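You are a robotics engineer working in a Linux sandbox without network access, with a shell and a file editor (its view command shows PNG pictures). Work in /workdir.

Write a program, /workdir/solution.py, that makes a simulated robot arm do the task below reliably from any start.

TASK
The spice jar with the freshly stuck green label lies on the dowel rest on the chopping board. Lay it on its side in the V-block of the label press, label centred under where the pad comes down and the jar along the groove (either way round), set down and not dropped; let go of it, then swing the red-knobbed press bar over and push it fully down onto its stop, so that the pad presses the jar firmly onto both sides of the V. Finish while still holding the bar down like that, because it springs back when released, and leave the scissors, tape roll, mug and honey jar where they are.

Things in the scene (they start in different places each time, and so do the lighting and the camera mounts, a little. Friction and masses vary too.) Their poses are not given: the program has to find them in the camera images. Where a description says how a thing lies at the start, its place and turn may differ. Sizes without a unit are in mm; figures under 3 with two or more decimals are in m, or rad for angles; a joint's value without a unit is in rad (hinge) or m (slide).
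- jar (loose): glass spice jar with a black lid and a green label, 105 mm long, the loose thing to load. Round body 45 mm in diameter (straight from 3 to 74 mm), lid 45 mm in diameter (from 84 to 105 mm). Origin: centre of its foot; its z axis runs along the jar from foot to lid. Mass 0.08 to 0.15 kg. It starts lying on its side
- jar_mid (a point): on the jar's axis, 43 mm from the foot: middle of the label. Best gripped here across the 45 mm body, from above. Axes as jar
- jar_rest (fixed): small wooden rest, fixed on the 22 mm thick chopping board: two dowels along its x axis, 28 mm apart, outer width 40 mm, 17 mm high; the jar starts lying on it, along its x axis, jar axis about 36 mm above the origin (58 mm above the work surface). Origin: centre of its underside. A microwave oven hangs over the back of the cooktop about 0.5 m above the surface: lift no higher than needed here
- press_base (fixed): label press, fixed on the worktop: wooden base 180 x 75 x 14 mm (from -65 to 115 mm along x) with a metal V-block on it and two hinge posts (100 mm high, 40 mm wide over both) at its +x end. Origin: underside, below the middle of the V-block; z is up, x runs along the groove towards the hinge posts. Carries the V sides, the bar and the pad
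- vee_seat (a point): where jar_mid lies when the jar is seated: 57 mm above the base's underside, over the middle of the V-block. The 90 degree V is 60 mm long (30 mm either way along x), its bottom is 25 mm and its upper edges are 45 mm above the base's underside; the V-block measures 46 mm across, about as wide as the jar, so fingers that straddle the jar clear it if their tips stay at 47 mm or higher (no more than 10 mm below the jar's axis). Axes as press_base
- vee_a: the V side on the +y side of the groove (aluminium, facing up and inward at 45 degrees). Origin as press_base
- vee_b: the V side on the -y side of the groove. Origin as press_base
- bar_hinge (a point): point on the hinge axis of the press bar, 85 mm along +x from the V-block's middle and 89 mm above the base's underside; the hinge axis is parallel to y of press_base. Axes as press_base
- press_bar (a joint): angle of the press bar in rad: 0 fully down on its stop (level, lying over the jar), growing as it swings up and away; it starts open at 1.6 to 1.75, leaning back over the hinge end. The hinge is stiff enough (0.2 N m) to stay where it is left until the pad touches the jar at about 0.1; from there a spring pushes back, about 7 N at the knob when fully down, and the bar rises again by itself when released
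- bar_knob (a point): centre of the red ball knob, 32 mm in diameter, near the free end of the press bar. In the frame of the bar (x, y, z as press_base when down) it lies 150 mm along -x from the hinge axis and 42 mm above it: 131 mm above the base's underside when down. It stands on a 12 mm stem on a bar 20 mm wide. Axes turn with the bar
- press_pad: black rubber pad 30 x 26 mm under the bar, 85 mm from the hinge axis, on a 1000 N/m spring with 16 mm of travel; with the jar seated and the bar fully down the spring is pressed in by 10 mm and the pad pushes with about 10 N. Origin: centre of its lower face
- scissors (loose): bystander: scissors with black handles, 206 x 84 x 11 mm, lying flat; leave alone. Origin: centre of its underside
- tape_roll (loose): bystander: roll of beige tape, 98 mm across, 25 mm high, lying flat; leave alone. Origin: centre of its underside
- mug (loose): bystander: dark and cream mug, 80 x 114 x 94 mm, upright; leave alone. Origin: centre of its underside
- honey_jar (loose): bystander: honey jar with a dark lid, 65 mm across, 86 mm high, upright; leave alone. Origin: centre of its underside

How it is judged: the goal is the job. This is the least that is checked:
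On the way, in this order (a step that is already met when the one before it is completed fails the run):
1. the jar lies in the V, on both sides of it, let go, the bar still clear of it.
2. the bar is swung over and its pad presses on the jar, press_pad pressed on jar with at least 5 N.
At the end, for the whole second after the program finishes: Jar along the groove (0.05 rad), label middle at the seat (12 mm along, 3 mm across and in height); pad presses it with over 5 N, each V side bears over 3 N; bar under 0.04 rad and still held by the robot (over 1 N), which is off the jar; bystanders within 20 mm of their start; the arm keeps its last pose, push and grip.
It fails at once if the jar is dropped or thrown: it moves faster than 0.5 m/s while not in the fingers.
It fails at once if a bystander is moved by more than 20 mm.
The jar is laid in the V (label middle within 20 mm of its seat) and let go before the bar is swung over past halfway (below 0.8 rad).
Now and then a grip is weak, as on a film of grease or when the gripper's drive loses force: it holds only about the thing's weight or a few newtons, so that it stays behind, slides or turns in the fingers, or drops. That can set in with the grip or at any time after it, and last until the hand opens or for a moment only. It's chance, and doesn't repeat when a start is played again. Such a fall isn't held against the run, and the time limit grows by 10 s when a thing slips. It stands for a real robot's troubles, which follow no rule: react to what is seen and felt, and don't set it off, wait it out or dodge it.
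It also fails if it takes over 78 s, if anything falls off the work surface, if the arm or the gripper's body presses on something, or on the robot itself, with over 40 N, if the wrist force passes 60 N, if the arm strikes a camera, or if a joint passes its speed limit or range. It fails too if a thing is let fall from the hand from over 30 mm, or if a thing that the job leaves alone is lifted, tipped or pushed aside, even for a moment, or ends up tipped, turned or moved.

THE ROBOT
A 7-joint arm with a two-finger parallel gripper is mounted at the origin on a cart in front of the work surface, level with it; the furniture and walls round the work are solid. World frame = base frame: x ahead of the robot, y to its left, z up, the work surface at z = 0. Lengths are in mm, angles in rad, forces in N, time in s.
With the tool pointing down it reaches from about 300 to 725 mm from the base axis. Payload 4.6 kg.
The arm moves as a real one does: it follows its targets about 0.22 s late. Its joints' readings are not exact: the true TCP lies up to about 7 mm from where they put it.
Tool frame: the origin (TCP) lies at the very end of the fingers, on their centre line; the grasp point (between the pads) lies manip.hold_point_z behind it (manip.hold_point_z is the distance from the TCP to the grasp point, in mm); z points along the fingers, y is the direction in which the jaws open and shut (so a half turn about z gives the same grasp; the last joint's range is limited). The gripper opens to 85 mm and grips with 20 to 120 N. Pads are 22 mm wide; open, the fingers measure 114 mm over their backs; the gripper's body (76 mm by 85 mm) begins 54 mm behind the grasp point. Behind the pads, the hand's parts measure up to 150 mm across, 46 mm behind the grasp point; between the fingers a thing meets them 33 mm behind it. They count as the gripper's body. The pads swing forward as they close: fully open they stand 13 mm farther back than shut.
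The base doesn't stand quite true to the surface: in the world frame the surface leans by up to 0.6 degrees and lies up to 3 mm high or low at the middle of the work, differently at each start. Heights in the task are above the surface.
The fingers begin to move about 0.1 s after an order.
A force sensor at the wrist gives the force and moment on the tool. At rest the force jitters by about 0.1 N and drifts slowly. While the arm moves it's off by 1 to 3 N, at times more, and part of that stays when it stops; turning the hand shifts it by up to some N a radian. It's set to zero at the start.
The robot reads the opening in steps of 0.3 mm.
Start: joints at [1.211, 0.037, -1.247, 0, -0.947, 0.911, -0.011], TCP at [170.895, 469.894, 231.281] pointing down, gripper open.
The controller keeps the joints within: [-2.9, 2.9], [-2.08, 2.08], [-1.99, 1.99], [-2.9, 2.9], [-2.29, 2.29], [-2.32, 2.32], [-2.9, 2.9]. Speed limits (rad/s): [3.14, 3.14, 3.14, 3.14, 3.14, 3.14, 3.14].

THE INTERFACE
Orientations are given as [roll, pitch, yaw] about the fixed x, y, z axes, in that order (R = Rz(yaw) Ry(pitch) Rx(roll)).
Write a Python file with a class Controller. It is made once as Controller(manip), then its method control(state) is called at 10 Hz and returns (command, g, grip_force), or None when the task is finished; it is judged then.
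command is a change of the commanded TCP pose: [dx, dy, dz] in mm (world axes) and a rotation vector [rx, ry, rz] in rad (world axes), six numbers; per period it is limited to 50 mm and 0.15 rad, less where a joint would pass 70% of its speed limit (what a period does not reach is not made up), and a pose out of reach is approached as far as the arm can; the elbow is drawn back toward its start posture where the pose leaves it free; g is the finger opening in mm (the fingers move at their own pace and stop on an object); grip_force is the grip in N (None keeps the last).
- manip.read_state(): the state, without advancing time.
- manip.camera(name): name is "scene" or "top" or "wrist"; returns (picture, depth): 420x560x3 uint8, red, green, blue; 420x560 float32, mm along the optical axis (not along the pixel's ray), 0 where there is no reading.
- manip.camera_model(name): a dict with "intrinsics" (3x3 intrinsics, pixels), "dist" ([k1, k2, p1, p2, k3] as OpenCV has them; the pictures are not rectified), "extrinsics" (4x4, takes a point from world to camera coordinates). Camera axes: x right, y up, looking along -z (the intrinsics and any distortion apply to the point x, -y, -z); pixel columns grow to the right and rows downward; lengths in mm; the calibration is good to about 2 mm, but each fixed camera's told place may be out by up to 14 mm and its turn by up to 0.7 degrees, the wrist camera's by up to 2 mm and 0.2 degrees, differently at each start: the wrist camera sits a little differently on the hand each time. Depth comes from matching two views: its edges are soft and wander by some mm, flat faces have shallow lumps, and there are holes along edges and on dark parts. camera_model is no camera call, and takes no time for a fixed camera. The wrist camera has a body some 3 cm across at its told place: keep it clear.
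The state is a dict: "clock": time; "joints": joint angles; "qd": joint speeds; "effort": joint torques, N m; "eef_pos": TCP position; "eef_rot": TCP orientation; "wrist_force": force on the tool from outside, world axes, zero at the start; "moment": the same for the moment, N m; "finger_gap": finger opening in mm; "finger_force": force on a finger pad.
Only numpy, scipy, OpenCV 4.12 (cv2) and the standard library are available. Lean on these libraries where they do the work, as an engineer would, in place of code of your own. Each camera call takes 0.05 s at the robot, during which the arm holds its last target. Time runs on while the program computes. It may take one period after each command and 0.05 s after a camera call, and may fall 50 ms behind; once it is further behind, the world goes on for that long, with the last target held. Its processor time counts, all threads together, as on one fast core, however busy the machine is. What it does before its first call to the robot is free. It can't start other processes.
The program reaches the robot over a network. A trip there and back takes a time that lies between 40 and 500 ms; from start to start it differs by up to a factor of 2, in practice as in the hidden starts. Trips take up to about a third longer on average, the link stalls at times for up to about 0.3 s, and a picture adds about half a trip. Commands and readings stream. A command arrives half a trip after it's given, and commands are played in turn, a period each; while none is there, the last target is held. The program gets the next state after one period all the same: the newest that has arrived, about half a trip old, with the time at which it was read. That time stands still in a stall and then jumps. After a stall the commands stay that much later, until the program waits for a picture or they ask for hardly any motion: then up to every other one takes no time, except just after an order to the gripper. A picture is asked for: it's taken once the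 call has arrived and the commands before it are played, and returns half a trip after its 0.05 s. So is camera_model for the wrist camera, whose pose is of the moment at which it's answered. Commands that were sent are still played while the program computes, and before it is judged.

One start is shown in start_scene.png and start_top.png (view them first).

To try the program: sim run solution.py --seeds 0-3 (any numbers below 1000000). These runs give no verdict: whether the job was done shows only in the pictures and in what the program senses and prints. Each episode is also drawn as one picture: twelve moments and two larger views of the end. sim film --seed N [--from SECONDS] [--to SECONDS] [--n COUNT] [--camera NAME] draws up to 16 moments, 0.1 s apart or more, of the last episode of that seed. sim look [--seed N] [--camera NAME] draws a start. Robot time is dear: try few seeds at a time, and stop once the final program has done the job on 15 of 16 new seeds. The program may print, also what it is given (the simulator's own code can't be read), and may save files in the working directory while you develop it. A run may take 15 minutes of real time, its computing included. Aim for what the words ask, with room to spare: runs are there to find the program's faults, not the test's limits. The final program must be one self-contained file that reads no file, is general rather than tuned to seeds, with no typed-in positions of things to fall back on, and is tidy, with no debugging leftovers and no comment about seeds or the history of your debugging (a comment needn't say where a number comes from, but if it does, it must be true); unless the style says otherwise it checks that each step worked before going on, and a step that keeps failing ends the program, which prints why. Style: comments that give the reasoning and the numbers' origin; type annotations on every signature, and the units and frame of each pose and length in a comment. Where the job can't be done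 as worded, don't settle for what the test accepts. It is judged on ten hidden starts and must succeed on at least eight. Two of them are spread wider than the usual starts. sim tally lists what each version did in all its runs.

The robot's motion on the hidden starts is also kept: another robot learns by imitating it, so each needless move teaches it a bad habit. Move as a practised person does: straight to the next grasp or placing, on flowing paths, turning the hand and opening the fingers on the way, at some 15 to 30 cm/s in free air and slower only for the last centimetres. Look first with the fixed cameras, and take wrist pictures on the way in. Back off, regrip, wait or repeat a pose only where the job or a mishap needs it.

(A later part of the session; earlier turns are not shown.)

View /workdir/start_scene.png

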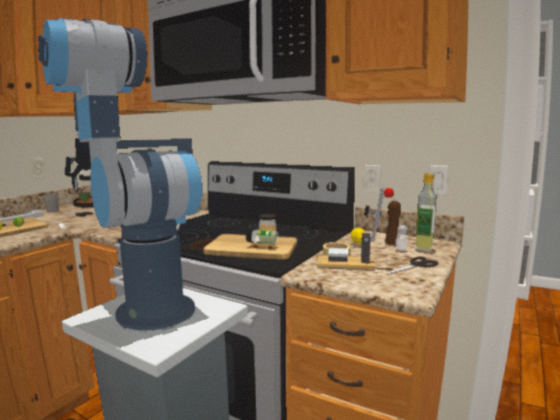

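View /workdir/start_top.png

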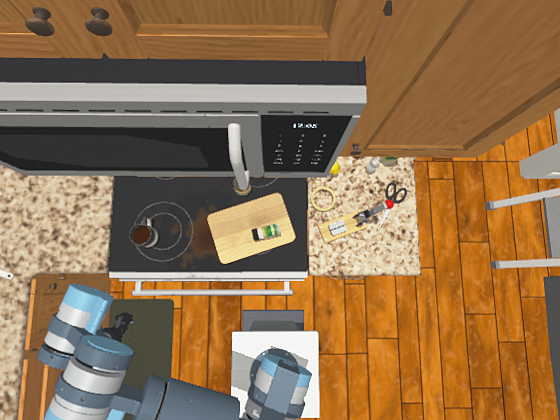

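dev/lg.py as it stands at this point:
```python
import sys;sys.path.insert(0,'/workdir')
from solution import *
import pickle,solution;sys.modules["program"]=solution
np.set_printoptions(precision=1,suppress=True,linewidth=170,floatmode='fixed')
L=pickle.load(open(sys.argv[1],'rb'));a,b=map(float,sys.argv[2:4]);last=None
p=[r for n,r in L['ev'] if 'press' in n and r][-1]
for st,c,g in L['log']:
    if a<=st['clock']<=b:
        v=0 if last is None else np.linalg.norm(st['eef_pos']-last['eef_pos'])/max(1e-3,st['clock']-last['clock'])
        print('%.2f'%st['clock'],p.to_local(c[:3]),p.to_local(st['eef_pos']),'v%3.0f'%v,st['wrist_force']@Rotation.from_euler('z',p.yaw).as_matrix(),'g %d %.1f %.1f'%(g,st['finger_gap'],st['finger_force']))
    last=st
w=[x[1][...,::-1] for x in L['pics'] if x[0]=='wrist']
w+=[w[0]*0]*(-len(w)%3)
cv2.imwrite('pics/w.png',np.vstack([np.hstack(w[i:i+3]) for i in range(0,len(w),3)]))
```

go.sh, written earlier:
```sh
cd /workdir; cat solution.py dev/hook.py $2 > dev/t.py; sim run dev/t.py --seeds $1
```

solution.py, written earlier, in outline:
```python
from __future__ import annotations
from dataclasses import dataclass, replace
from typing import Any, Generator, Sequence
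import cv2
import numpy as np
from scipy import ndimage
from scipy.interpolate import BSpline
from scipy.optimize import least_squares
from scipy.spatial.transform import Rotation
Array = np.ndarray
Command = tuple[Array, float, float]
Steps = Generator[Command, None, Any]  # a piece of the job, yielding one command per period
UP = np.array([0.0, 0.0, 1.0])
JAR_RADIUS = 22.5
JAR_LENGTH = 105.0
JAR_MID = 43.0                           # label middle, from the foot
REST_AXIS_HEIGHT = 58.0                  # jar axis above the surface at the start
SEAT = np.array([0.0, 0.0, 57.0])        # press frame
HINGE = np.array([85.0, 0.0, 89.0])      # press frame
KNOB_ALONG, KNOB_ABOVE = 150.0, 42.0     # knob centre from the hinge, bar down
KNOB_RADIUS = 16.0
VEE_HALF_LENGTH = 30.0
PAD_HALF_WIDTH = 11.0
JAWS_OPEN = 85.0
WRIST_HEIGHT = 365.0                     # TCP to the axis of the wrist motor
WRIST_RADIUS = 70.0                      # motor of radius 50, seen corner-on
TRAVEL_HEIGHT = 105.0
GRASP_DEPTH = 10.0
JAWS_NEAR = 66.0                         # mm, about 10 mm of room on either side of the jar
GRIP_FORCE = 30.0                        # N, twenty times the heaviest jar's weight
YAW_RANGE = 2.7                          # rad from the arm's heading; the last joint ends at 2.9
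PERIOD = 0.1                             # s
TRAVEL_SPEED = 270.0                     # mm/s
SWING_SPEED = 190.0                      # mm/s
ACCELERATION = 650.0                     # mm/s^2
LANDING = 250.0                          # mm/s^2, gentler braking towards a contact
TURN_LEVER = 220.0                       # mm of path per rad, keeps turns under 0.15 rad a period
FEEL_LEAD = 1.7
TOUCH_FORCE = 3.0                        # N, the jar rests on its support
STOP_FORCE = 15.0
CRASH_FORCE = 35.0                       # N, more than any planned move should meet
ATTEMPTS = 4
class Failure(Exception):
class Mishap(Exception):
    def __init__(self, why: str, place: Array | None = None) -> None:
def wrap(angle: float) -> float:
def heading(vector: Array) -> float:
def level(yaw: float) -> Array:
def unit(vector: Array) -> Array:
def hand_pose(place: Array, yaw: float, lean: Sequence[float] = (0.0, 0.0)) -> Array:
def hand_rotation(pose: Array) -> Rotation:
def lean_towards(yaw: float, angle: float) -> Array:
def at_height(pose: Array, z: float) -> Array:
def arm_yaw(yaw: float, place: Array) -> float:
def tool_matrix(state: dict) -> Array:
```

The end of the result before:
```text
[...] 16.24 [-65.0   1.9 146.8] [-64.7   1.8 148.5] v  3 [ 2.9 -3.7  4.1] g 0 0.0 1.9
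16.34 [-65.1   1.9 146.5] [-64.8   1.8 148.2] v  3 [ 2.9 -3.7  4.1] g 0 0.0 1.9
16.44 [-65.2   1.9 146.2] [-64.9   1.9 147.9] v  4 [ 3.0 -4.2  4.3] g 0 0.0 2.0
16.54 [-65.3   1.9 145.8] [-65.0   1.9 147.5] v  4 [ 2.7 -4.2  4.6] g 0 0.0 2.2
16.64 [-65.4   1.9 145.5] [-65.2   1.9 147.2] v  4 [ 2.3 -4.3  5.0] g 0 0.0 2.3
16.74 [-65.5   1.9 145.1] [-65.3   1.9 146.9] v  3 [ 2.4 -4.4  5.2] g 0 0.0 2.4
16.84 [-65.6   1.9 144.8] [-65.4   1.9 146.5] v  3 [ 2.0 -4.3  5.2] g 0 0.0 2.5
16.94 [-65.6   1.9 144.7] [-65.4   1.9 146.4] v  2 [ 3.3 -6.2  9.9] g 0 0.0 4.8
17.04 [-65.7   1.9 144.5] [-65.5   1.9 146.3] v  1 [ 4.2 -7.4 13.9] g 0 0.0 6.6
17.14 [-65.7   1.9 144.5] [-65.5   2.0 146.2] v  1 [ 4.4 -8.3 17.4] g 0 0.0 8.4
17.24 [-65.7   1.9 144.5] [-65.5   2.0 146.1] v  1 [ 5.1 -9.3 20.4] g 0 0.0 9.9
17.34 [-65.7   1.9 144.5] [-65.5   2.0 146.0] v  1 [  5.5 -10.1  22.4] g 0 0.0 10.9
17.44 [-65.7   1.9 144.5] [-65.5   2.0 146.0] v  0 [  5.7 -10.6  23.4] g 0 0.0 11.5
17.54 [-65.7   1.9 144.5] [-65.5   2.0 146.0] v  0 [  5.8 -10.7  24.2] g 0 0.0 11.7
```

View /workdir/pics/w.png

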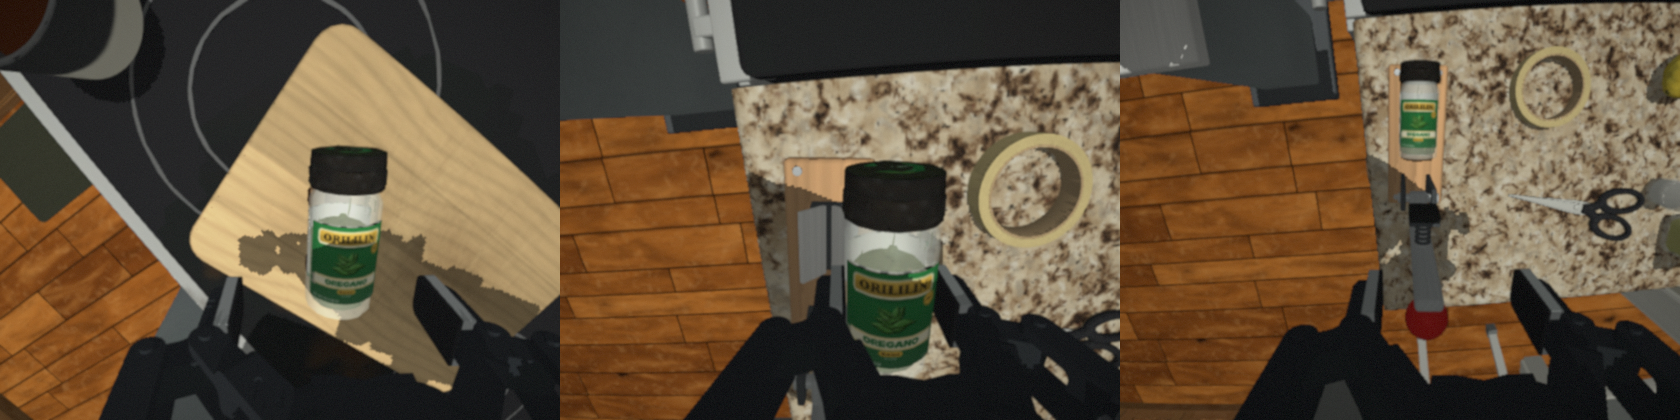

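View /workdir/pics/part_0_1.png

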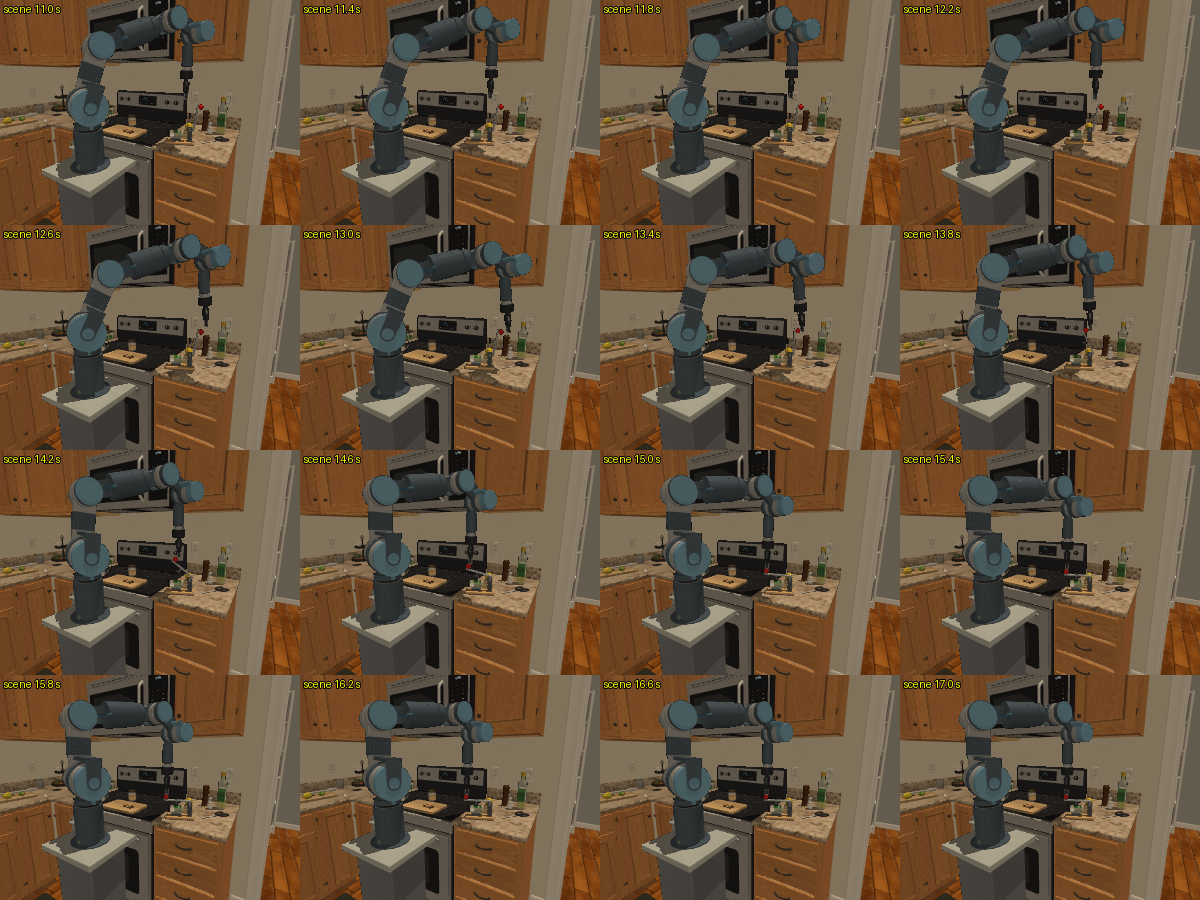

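```bash
cd /workdir; sh dev/go.sh 2-9 | grep -v "drawn\|printed\|find_knob\| 0.0 find"
```

```text
seed 2: ran (18.67 s, 0.16 s of it while the program computed)
  peaks (forces smoothed over 0.04 s; joint_speed as a share of its limit): {'wrist_N': 22.93, 'joint_speed': 0.29}
        2.5 find_jar Jar(mid=([461.97, 227.36,  61.39]), axis=([0.77, 0.64, 0.  ]))
        7.6 find_held_jar Jar(mid=([ -3.38,   0.2 , -10.2 ]), axis=([ 1.  , -0.  ,  0.01]))
        7.6 refine_press Press(origin=([ 453.08, -310.64,   -1.53]), yaw=(-1.605432269499917))
        9.7 feel True took 0.5 meas depth -0.9 cmd 0.0 [-6.92  1.16  8.13] unl -1.3
       11.8 find_jar Jar(mid=([ 451.95, -312.1 ,   55.43]), axis=([ 0.05,  1.  , -0.01]))
            SEAT [ 1.5  -1.08 -0.05] skew 0.021
       16.9 feel True took 1.4 meas depth 0.7 cmd 2.2 [-3.95 -6.41 18.88] unl -0.2
    Done: the jar lies in the V and the bar is held down on its stop.
      end 17.2 [-4.63 -6.38 21.29] q min [-0.86 -0.04 -1.56 -0.01 -0.97  0.63 -2.36] max [ 1.21  0.36 -0.84  0.01 -0.7   1.17 -0.01]
       /workdir/data/r218513_1346.pk
seed 3: ran (18.74 s, 0.17 s of it while the program computed)
  peaks (forces smoothed over 0.04 s; joint_speed as a share of its limit): {'wrist_N': 23.45, 'joint_speed': 0.26}
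        2.6 find_jar Jar(mid=([456.69, 131.56,  59.  ]), axis=([ 0.28,  0.96, -0.01]))
        7.1 find_held_jar Jar(mid=([-2.38, -0.26, -9.93]), axis=([1.  , 0.  , 0.02]))
        7.1 refine_press Press(origin=([ 432.87, -320.55,   -0.91]), yaw=(-1.3611030667735258))
        9.2 feel True took 0.5 meas depth -0.6 cmd 0.1 [-5.25 -0.31  4.28] unl -1.7
       11.3 find_jar Jar(mid=([ 431.44, -322.57,   56.48]), axis=([-0.19,  0.98, -0.03]))
            SEAT [ 1.67 -1.81  0.4 ] skew 0.031
       17.0 feel True took 2.1 meas depth 3.7 cmd 5.2 [-1.03 -1.7  20.33] unl -0.4
    Done: the jar lies in the V and the bar is held down on its stop.
      end 17.3 [-1.98 -1.84 22.84] q min [-0.83 -0.19 -1.67 -0.   -1.03  0.58 -2.58] max [ 1.21  0.42 -0.81  0.01 -0.67  1.18 -0.01]
       /workdir/data/r218514_1351.pk
seed 4: ran (17.98 s, 0.17 s of it while the program computed)
  peaks (forces smoothed over 0.04 s; joint_speed as a share of its limit): {'wrist_N': 23.5, 'joint_speed': 0.26}
        2.8 find_jar Jar(mid=([535.61, 176.19,  63.11]), axis=([ 0.57,  0.82, -0.01]))
        7.2 find_held_jar Jar(mid=([-2.55, -0.11, -9.58]), axis=([ 1.  , -0.01,  0.03]))
        7.2 refine_press Press(origin=([ 472.29, -262.97,    4.96]), yaw=(-1.6167872906584295))
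        9.2 feel True took 0.5 meas depth -0.7 cmd 0.0 [-4.03  0.32  4.59] unl -1.2
       11.2 find_jar Jar(mid=([ 471.14, -264.34,   62.25]), axis=([ 0.05,  1.  , -0.02]))
            SEAT [ 1.41 -1.09  0.29] skew 0.022
       16.3 feel True took 1.3 meas depth 0.7 cmd 2.2 [-6.38 -7.3  18.51] unl -0.1
    Done: the jar lies in the V and the bar is held down on its stop.
      end 16.6 [-7.69 -7.58 20.87] q min [-0.79 -0.06 -1.51 -0.01 -0.98  0.69 -2.3 ] max [ 1.21  0.31 -0.87  0.02 -0.74  1.15 -0.01]
       /workdir/data/r218513_1348.pk
seed 5: ran (17.55 s, 0.14 s of it while the program computed)
  peaks (forces smoothed over 0.04 s; joint_speed as a share of its limit): {'wrist_N': 22.49, 'joint_speed': 0.3}
        2.3 find_jar Jar(mid=([436.62, 247.69,  61.23]), axis=([ 0.68,  0.73, -0.  ]))
        7.2 find_held_jar Jar(mid=([-2.9 ,  0.48, -7.91]), axis=([1.  , 0.  , 0.09]))
        7.2 refine_press Press(origin=([ 431.44, -298.3 ,   -2.35]), yaw=(-1.5206676721519918))
        9.1 feel True took 0.5 meas depth -0.6 cmd 0.2 [-5.84 -0.59  5.8 ] unl -1.2
       11.2 find_jar Jar(mid=([ 430.28, -299.83,   54.5 ]), axis=([-0.06,  1.  , -0.01]))
            SEAT [ 1.47 -1.23 -0.15] skew 0.019
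       15.9 feel True took 1.1 meas depth 0.4 cmd 1.9 [-2.41 -7.28 18.06] unl -0.2
    Done: the jar lies in the V and the bar is held down on its stop.
      end 16.2 [-3.66 -7.37 21.09] q min [-0.84 -0.1  -1.63 -0.   -0.97  0.62 -2.45] max [ 1.21  0.31 -0.91  0.07 -0.73  1.13 -0.01]
       /workdir/data/r218517_1349.pk
seed 6: ran (20.08 s, 0.15 s of it while the program computed)
  peaks (forces smoothed over 0.04 s; joint_speed as a share of its limit): {'wrist_N': 23.04, 'joint_speed': 0.28}
        2.9 find_jar Jar(mid=([482.09, 125.7 ,  66.78]), axis=([-0.27,  0.96, -0.02]))
        7.2 find_held_jar Jar(mid=([-2.39,  0.38, -7.94]), axis=([ 0.99, -0.  ,  0.11]))
        7.2 refine_press Press(origin=([ 484.29, -307.68,    7.91]), yaw=(-1.474074487115935))
        9.8 feel True took 1.0 meas depth 0.6 cmd 1.7 [-5.85  0.36  4.91] unl -1.3
       11.9 find_jar Jar(mid=([ 483.28, -309.7 ,   65.17]), axis=([-0.09,  1.  , -0.02]))
            SEAT [ 1.91 -1.21  0.26] skew 0.019
       18.3 feel True took 2.8 meas depth 4.8 cmd 6.4 [-3.56 -0.92 19.37] unl 0.2
    Done: the jar lies in the V and the bar is held down on its stop.
      end 18.6 [-4.57 -1.09 22.19] q min [-0.78 -0.15 -1.63 -0.   -1.02  0.62 -2.44] max [ 1.21  0.49 -0.69  0.08 -0.63  1.26 -0.01]
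       /workdir/data/r218583_1381.pk
seed 7: ran (19.37 s, 0.17 s of it while the program computed)
  peaks (forces smoothed over 0.04 s; joint_speed as a share of its limit): {'wrist_N': 24.08, 'joint_speed': 0.25}
        2.5 find_jar Jar(mid=([471.83, 210.86,  64.84]), axis=([ 0.43,  0.9 , -0.  ]))
        7.3 find_held_jar Jar(mid=([-3.52, -0.68, -8.21]), axis=([1.  , 0.  , 0.08]))
        7.3 refine_press Press(origin=([ 468.67, -309.38,    2.28]), yaw=(-1.5338761472925464))
        9.5 feel True took 0.6 meas depth -0.5 cmd 0.5 [-5.28  0.76  5.06] unl -1.1
       11.7 find_jar Jar(mid=([ 467.14, -312.01,   59.58]), axis=([-0.02,  1.  , -0.02]))
            SEAT [ 2.58 -1.63  0.3 ] skew 0.025
       17.6 feel True took 2.1 meas depth 3.1 cmd 4.6 [-3.37 -3.43 20.1 ] unl -0.1
    Done: the jar lies in the V and the bar is held down on its stop.
      end 17.9 [-4.32 -3.53 22.62] q min [-0.81 -0.07 -1.55 -0.   -0.98  0.64 -2.37] max [ 1.21  0.41 -0.77  0.06 -0.69  1.21 -0.01]
       /workdir/data/r218584_1384.pk
seed 8: ran (19.38 s, 0.17 s of it while the program computed)
  peaks (forces smoothed over 0.04 s; joint_speed as a share of its limit): {'wrist_N': 25.51, 'joint_speed': 0.34}
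        2.6 find_jar Jar(mid=([476.02, 229.96,  63.05]), axis=([ 0.68,  0.73, -0.01]))
        7.4 find_held_jar Jar(mid=([-3.43, -1.02, -8.77]), axis=([1.  , 0.  , 0.02]))
        7.4 refine_press Press(origin=([ 451.41, -205.8 ,    4.61]), yaw=(-1.2632899021086264))
        9.6 feel True took 0.7 meas depth -0.2 cmd 1.1 [-1.79 -1.23  3.65] unl -0.9
       11.8 find_jar Jar(mid=([ 451.09, -207.57,   62.75]), axis=([-0.3 ,  0.95, -0.03]))
            SEAT [ 1.6  -0.84  1.14] skew 0.030
       17.6 feel True took 2.3 meas depth 4.3 cmd 5.9 [-0.16 -2.35 20.51] unl -0.3
    Done: the jar lies in the V and the bar is held down on its stop.
      end 17.9 [-1.42 -3.14 24.54] q min [-0.65 -0.1  -1.57 -0.   -0.99  0.62 -2.51] max [ 1.21  0.22 -0.97  0.01 -0.78  1.1  -0.01]
       /workdir/data/r218580_1387.pk
seed 9: ran (19.67 s, 0.15 s of it while the program computed)
  peaks (forces smoothed over 0.04 s; joint_speed as a share of its limit): {'wrist_N': 23.18, 'joint_speed': 0.35}
        2.8 find_jar Jar(mid=([468.66, 108.85,  61.95]), axis=([ 0.65,  0.76, -0.01]))
        7.3 find_held_jar Jar(mid=([ -3.96,   0.47, -10.06]), axis=([ 1.  , -0.01,  0.03]))
        7.3 refine_press Press(origin=([ 437.79, -258.68,    4.69]), yaw=(-1.2692658680311177))
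        9.6 feel True took 0.7 meas depth -0.4 cmd 0.9 [-3.89  0.3   3.46] unl -1.5
       11.8 find_jar Jar(mid=([ 437.44, -260.56,   62.82]), axis=([-0.29,  0.96, -0.02]))
            SEAT [ 1.69 -0.9   1.13] skew 0.024
       17.9 feel True took 2.4 meas depth 3.7 cmd 5.2 [ 0.63 -0.25 19.23] unl -0.2
    Done: the jar lies in the V and the bar is held down on its stop.
      end 18.2 [-0.31 -0.45 22.63] q min [-0.73 -0.16 -1.64 -0.   -1.02  0.59 -2.6 ] max [ 1.21  0.32 -0.91  0.02 -0.73  1.13 -0.01]
       /workdir/data/r218583_1390.pk
8 run
```

```bash
cd /workdir; python3 dev/lg.py data/r218583_1381.pk 3.6 5.6; cat > dev/b.py <<'E'
import sys;sys.path.insert(0,'/workdir')
from solution import *
import pickle,solution,glob;sys.modules["program"]=solution
np.set_printoptions(precision=2,suppress=True,linewidth=170)
def clouds(L):
    le=Lens.__new__(Lens);le.rays=L['wl'];le.grid=np.s_[::2,::2]
    for c,im,dep,st in L['pics']:
        if c=='wrist':
            t=le.cloud(im,dep).moved(L['he']);yield t,t.moved(tool_matrix(st)),st
if __name__=='__main__':
  img=np.zeros((1000,1500,3),np.uint8)
  for f in sorted(glob.glob('data/r*.pk'))[:10]:
    L=pickle.load(open(f,'rb'));p=[r for n,r in L['ev'] if n=='refine_press'][-1];C=list(clouds(L))
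    q=p.to_local(C[1][1].points);k=(abs(q[:,0]+5)<18)&(q[:,2]<60)
    for y,z in q[k][:,1:]: cv2.circle(img,(int(750+y*12),int(620-z*12)),1,(255,255,255))
    h=[r for n,r in L['ev'] if n=='find_held_jar'][-1];q=C[1][0].points-h.mid;s=q@h.axis;q=q-s[:,None]*h.axis
    for k,o in(((s>-10)&(s<25),300),((s>45)&(s<58),1100)):
      for y,z in q[k&(np.linalg.norm(q,axis=1)<30)][::3,1:]: cv2.circle(img,(int(o+y*10),int(950+z*10)),0,(255,255,255))
  cv2.polylines(img,[np.array([(750+y*12,620-z*12) for y,z in[(-37.5,0),(-37.5,14),(-23,14),(-23,42),(-20,45),(0,25),(20,45),(23,42),(23,14),(37.5,14)]],int)],False,(0,0,255))
  for o in(300,1100): cv2.circle(img,(o,950),225,(0,0,255))
  cv2.imwrite('pics/o.png',img)
E
python3 dev/b.py
```

View /workdir/pics/o.png

```text
3.63 [-431.6   39.7   79.3] [-442.8   21.1   97.2] v 33 [-0.4 -2.5  0.3] g 66 66.2 0.0
3.73 [-431.6   39.7   68.4] [-439.4   27.0   96.4] v 68 [-0.3 -1.6  0.2] g 66 65.9 0.0
3.83 [-431.6   39.7   59.8] [-435.8   33.3   94.1] v 76 [-0.1 -1.8  0.2] g 66 65.9 0.0
3.93 [-431.6   39.7   53.7] [-433.4   36.6   89.5] v 61 [-0.3 -1.0 -0.2] g 66 65.9 0.0
4.03 [-431.6   39.7   50.1] [-432.5   39.1   82.6] v 74 [ 0.2 -1.7  0.3] g 66 65.9 0.0
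4.13 [-431.6   39.7   48.9] [-432.1   39.6   73.4] v 92 [-0.3 -1.8 -0.0] g 66 65.9 0.0
4.23 [-431.6   39.7   48.9] [-431.9   39.7   64.8] v 86 [-0.4 -1.4  0.1] g 66 65.9 0.0
4.34 [-431.6   39.7   48.9] [-431.8   39.7   57.6] v 67 [-0.8 -1.4 -0.1] g 0 65.9 0.0
4.43 [-431.6   39.7   48.9] [-431.8   39.7   53.5] v 45 [-0.7 -1.7  0.1] g 0 65.9 0.0
4.54 [-431.6   39.7   48.9] [-431.8   39.7   50.9] v 24 [-0.3 -1.9  0.2] g 0 65.9 0.0
4.64 [-431.6   39.7   48.9] [-431.8   39.8   50.0] v 10 [-0.4 -1.4  0.2] g 0 56.6 0.0
4.73 [-431.5   39.7   51.9] [-431.8   39.7   49.6] v  4 [  1.1 -12.6  14.0] g 0 44.3 31.2
4.83 [-431.1   39.7   61.1] [-431.7   39.6   49.6] v  1 [  1.0 -10.8  13.8] g 0 44.3 31.1
4.93 [-428.9   39.7   76.2] [-431.7   39.6   49.6] v  0 [  1.2 -10.6  14.6] g 0 44.3 31.2
5.03 [-422.3   39.8   93.6] [-431.7   39.5   49.6] v  1 [ 0.7 -7.2 10.0] g 0 44.3 30.7
5.13 [-412.3   40.0  105.0] [-431.7   39.9   51.7] v 21 [-0.2 -1.1 -2.4] g 0 44.3 30.8
5.23 [-398.8   40.2  111.3] [-431.0   39.6   59.4] v 78 [-0.6 -2.0 -2.6] g 0 44.3 30.8
5.33 [-380.2   40.5  112.7] [-428.7   39.9   72.0] v128 [-1.0 -1.9 -2.6] g 0 44.3 30.8
5.43 [-355.7   40.9  112.7] [-423.4   40.4   86.3] v152 [-0.8 -1.1 -1.5] g 0 44.3 30.8
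5.53 [-329.7   41.4  112.7] [-414.8   40.8   98.2] v147 [-1.2 -1.7 -0.1] g 0 44.3 30.8
```

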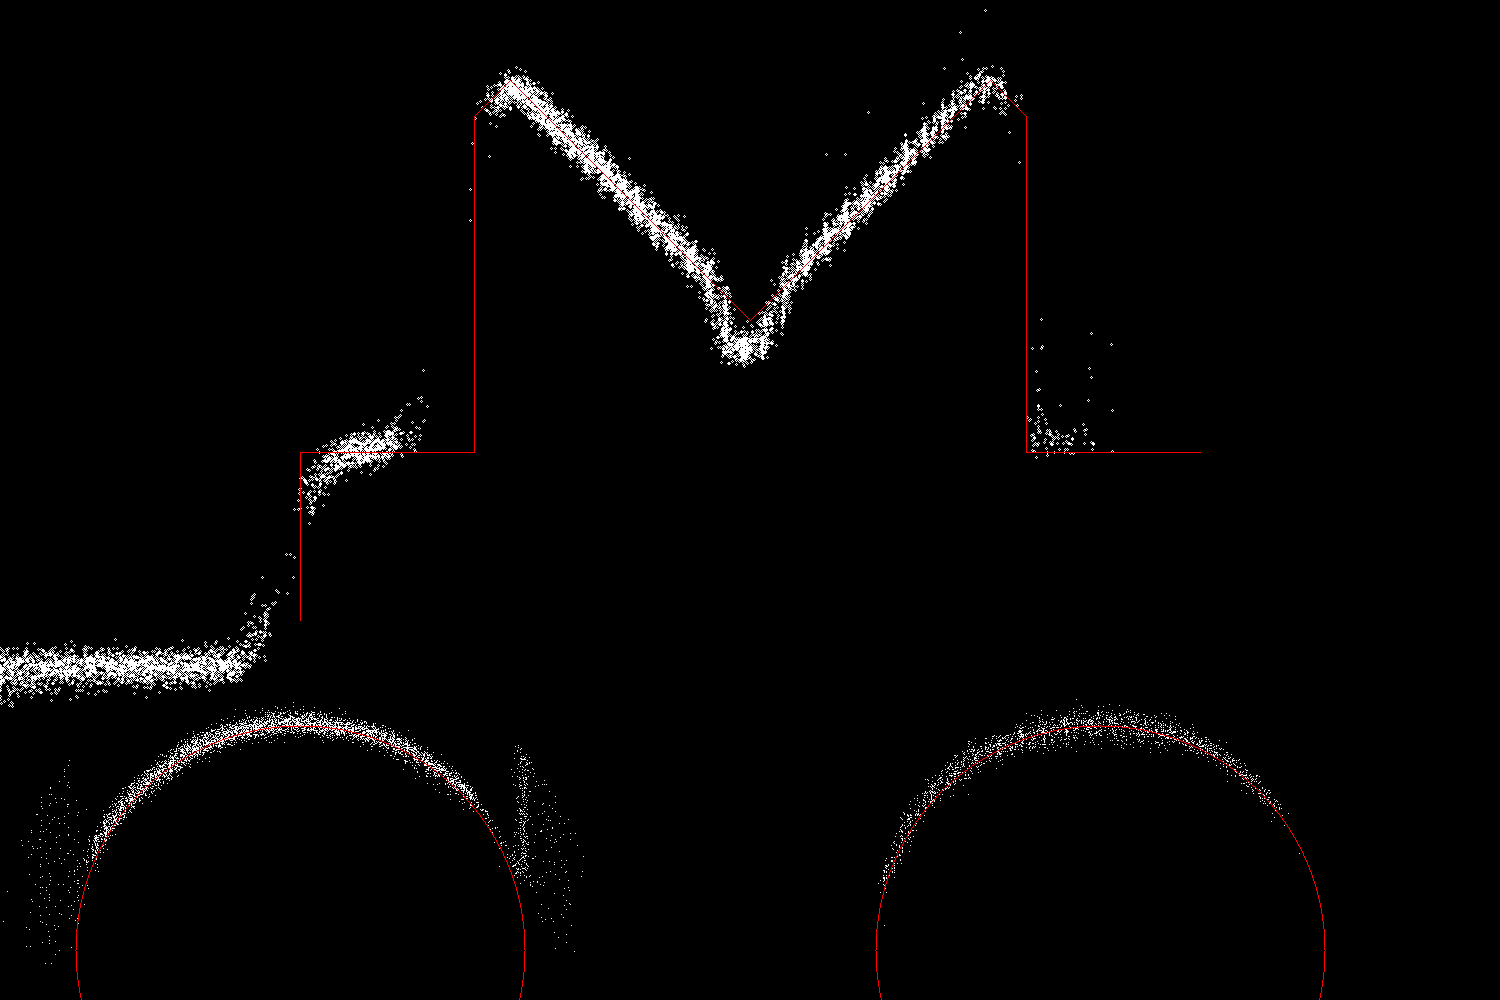

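```bash
cd /workdir; cat > dev/b2.py <<'E'
from b import *
for f in sorted(glob.glob('data/r*.pk'))[:10]:
    L=pickle.load(open(f,'rb'));p=[r for n,r in L['ev'] if n=='refine_press'][-1];C=list(clouds(L))
    J=[r for n,r in L['ev'] if n=='find_jar'][1:];h=[r for n,r in L['ev'] if n=='find_held_jar'][-1]
    out=[]
    for c,j in((C[0][1],J[0]),(C[1][0],h),(C[2][1],J[1])):
        s,r=from_axis(c.points,j.mid,j.axis);k=(abs(r-22.5)<3)&(abs(s)<75)&(abs((c.points-j.mid)[:,2])>10)&((c.points-j.mid)[:,2]*np.sign((c.eye-j.mid)[2])>0)
        g=k&(c.hsv[:,0]>45)&(c.hsv[:,0]<85)&(c.hsv[:,1]>120)&(s<40);d=k&(c.hsv[:,2]<60)&(s>30)
        out.append(np.r_[np.percentile(s[k],[.5,99.5]),np.percentile(s[g],[1,99]),np.percentile(s[d],2)].round(1))
    q=p.to_local(C[2][1].points);k=(abs(q[:,2]-14)<3.5)&(abs(q[:,1])<45)&(q[:,0]>-80)&(q[:,0]<50)
    e=[]
    for i in range(3):
        st=C[i][2];prev=[x for x in L['log'] if x[0]['clock']<st['clock']][-1]; tg=[x for x in L['log'] if x[0]['clock']<st['clock']][-2][1]
        e.append(np.r_[np.linalg.norm(st['eef_pos']-tg[:3]),np.linalg.norm(prev[0]['eef_pos']-tg[:3]),st['clock']-prev[0]['clock'],abs(st['qd']).max()])
    print(*out,'base',np.percentile(q[k,0],1).round(1),np.percentile(q[k,1],[1,99]).round(1));print('     ',*e)
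E
python3 dev/b2.py
```

```text
[-40.6  59.5 -27.5  19.5  40. ] [-32.8  61.9 -25.9  21.7  41.8] [-39.4  58.4 -25.4   6.5  41.2] base -61.6 [-38.5  34.2]
      [0.78 4.3  0.23 0.01] [1.05 5.29 0.24 0.01] [1.03 4.73 0.23 0.01]
Traceback (most recent call last):
  File "/workdir/dev/b2.py", line 9, in <module>
    out.append(np.r_[np.percentile(s[k],[.5,99.5]),np.percentile(s[g],[1,99]),np.percentile(s[d],2)].round(1))
                                                   ~~~~~~~~~~~~~^^^^^^^^^^^^^
IndexError: index -1 is out of bounds for axis 0 with size 0
```

```bash
cd /workdir; sed -i 's/(c.hsv\[:,1\]>120)/(c.hsv[:,1]>70)/; s/np.percentile(s\[g\],\[1,99\])/np.percentile(s[g],[1,99]) if g.any() else [0,0]/; s/c.hsv\[:,2\]<60/c.hsv[:,2]<75/' dev/b2.py; python3 dev/b2.py
```

```text
[-40.6  59.5 -29.8  19.8  39.4] [-32.8  61.9 -27.4  21.8  41.7] [-39.4  58.4 -27.9  21.   40.9] base -61.6 [-38.5  34.2]
      [0.78 4.3  0.23 0.01] [1.05 5.29 0.24 0.01] [1.03 4.73 0.23 0.01]
[-40.4  59.2 -30.3  19.1  39.3] [-32.6  61.9 -27.9  21.9  42.1] [-39.2  58.2  -8.9  21.2  40.7] base -61.1 [-38.1  34.5]
      [0.65 3.89 0.22 0.01] [0.92 3.95 0.22 0.02] [1.12 4.32 0.21 0.02]
[-40.8  59.8 -30.2  19.8  39.1] [-32.5  61.9 -28.1  22.   41.6] [-39.4  58.4 -28.4  20.7  40.9] base -61.1 [-35.7  36.2]
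      [0.75 6.09 0.28 0.01] [0.85 5.72 0.27 0.01] [1.02 5.94 0.28 0.01]
[-40.6  59.5 -29.3  20.   40.2] [-29.2  62.  -26.5  21.9  41.6] [-39.5  58.4 -28.5  20.4  40.8] base -61.1 [-38.2  35.7]
      [0.82 4.2  0.22 0.01] [1.13 5.72 0.25 0.02] [1.04 4.61 0.23 0.01]
[-40.2  59.2 -30.1  19.2  39.4] [-32.3  61.9 -27.2  22.   41.5] [-39.4  58.4 -28.1  18.2  40.6] base -61.2 [-35.7  35.5]
      [0.76 4.12 0.21 0.01] [1.12 4.45 0.22 0.01] [1.17 4.29 0.2  0.02]
[-40.5  59.5 -29.7  19.8  39.8] [-30.7  61.9 -26.5  21.8  41.6] [-39.8  58.8 -28.4  20.3  40.9] base -60.7 [-36.1  35.4]
      [0.83 3.33 0.18 0.01] [0.91 5.07 0.23 0.02] [0.93 3.57 0.18 0.01]
[-40.   59.  -29.5  19.9  39.6] [-32.3  62.  -26.5  22.3  41.9] [-39.5  58.5 -28.4  20.4  40.5] base -60.9 [-38.  36.]
      [0.78 4.42 0.24 0.01] [0.83 4.09 0.24 0.02] [0.99 6.77 0.29 0.01]
[-40.3  59.3 -30.5  19.3  38.9] [-33.8  62.  -27.1  22.4  41.8] [-39.2  58.2 -28.1  20.7  40.8] base -60.6 [-38.7  34.8]
      [0.74 4.58 0.24 0.02] [1.08 5.25 0.25 0.01] [0.98 5.53 0.25 0.02]
[-40.   58.9 -31.2  18.7  38.5] [-29.7  62.  -27.4  22.   41.8] [-39.1  58.1 -28.   20.6  41.1] base -60.8 [-38.3  34.6]
      [0.68 6.27 0.29 0.01] [0.87 5.6  0.3  0.02] [1.05 6.37 0.28 0.01]
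[-40.3  59.3 -29.9  19.   38.8] [-32.2  62.  -27.1  22.   41.7] [-39.3  58.3 -26.2  20.8  41.6] base -60.3 [-36.5  35.5]
      [0.68 6.33 0.28 0.01] [0.94 6.73 0.28 0.01] [ 0.34 14.62  0.53  0.01]
```

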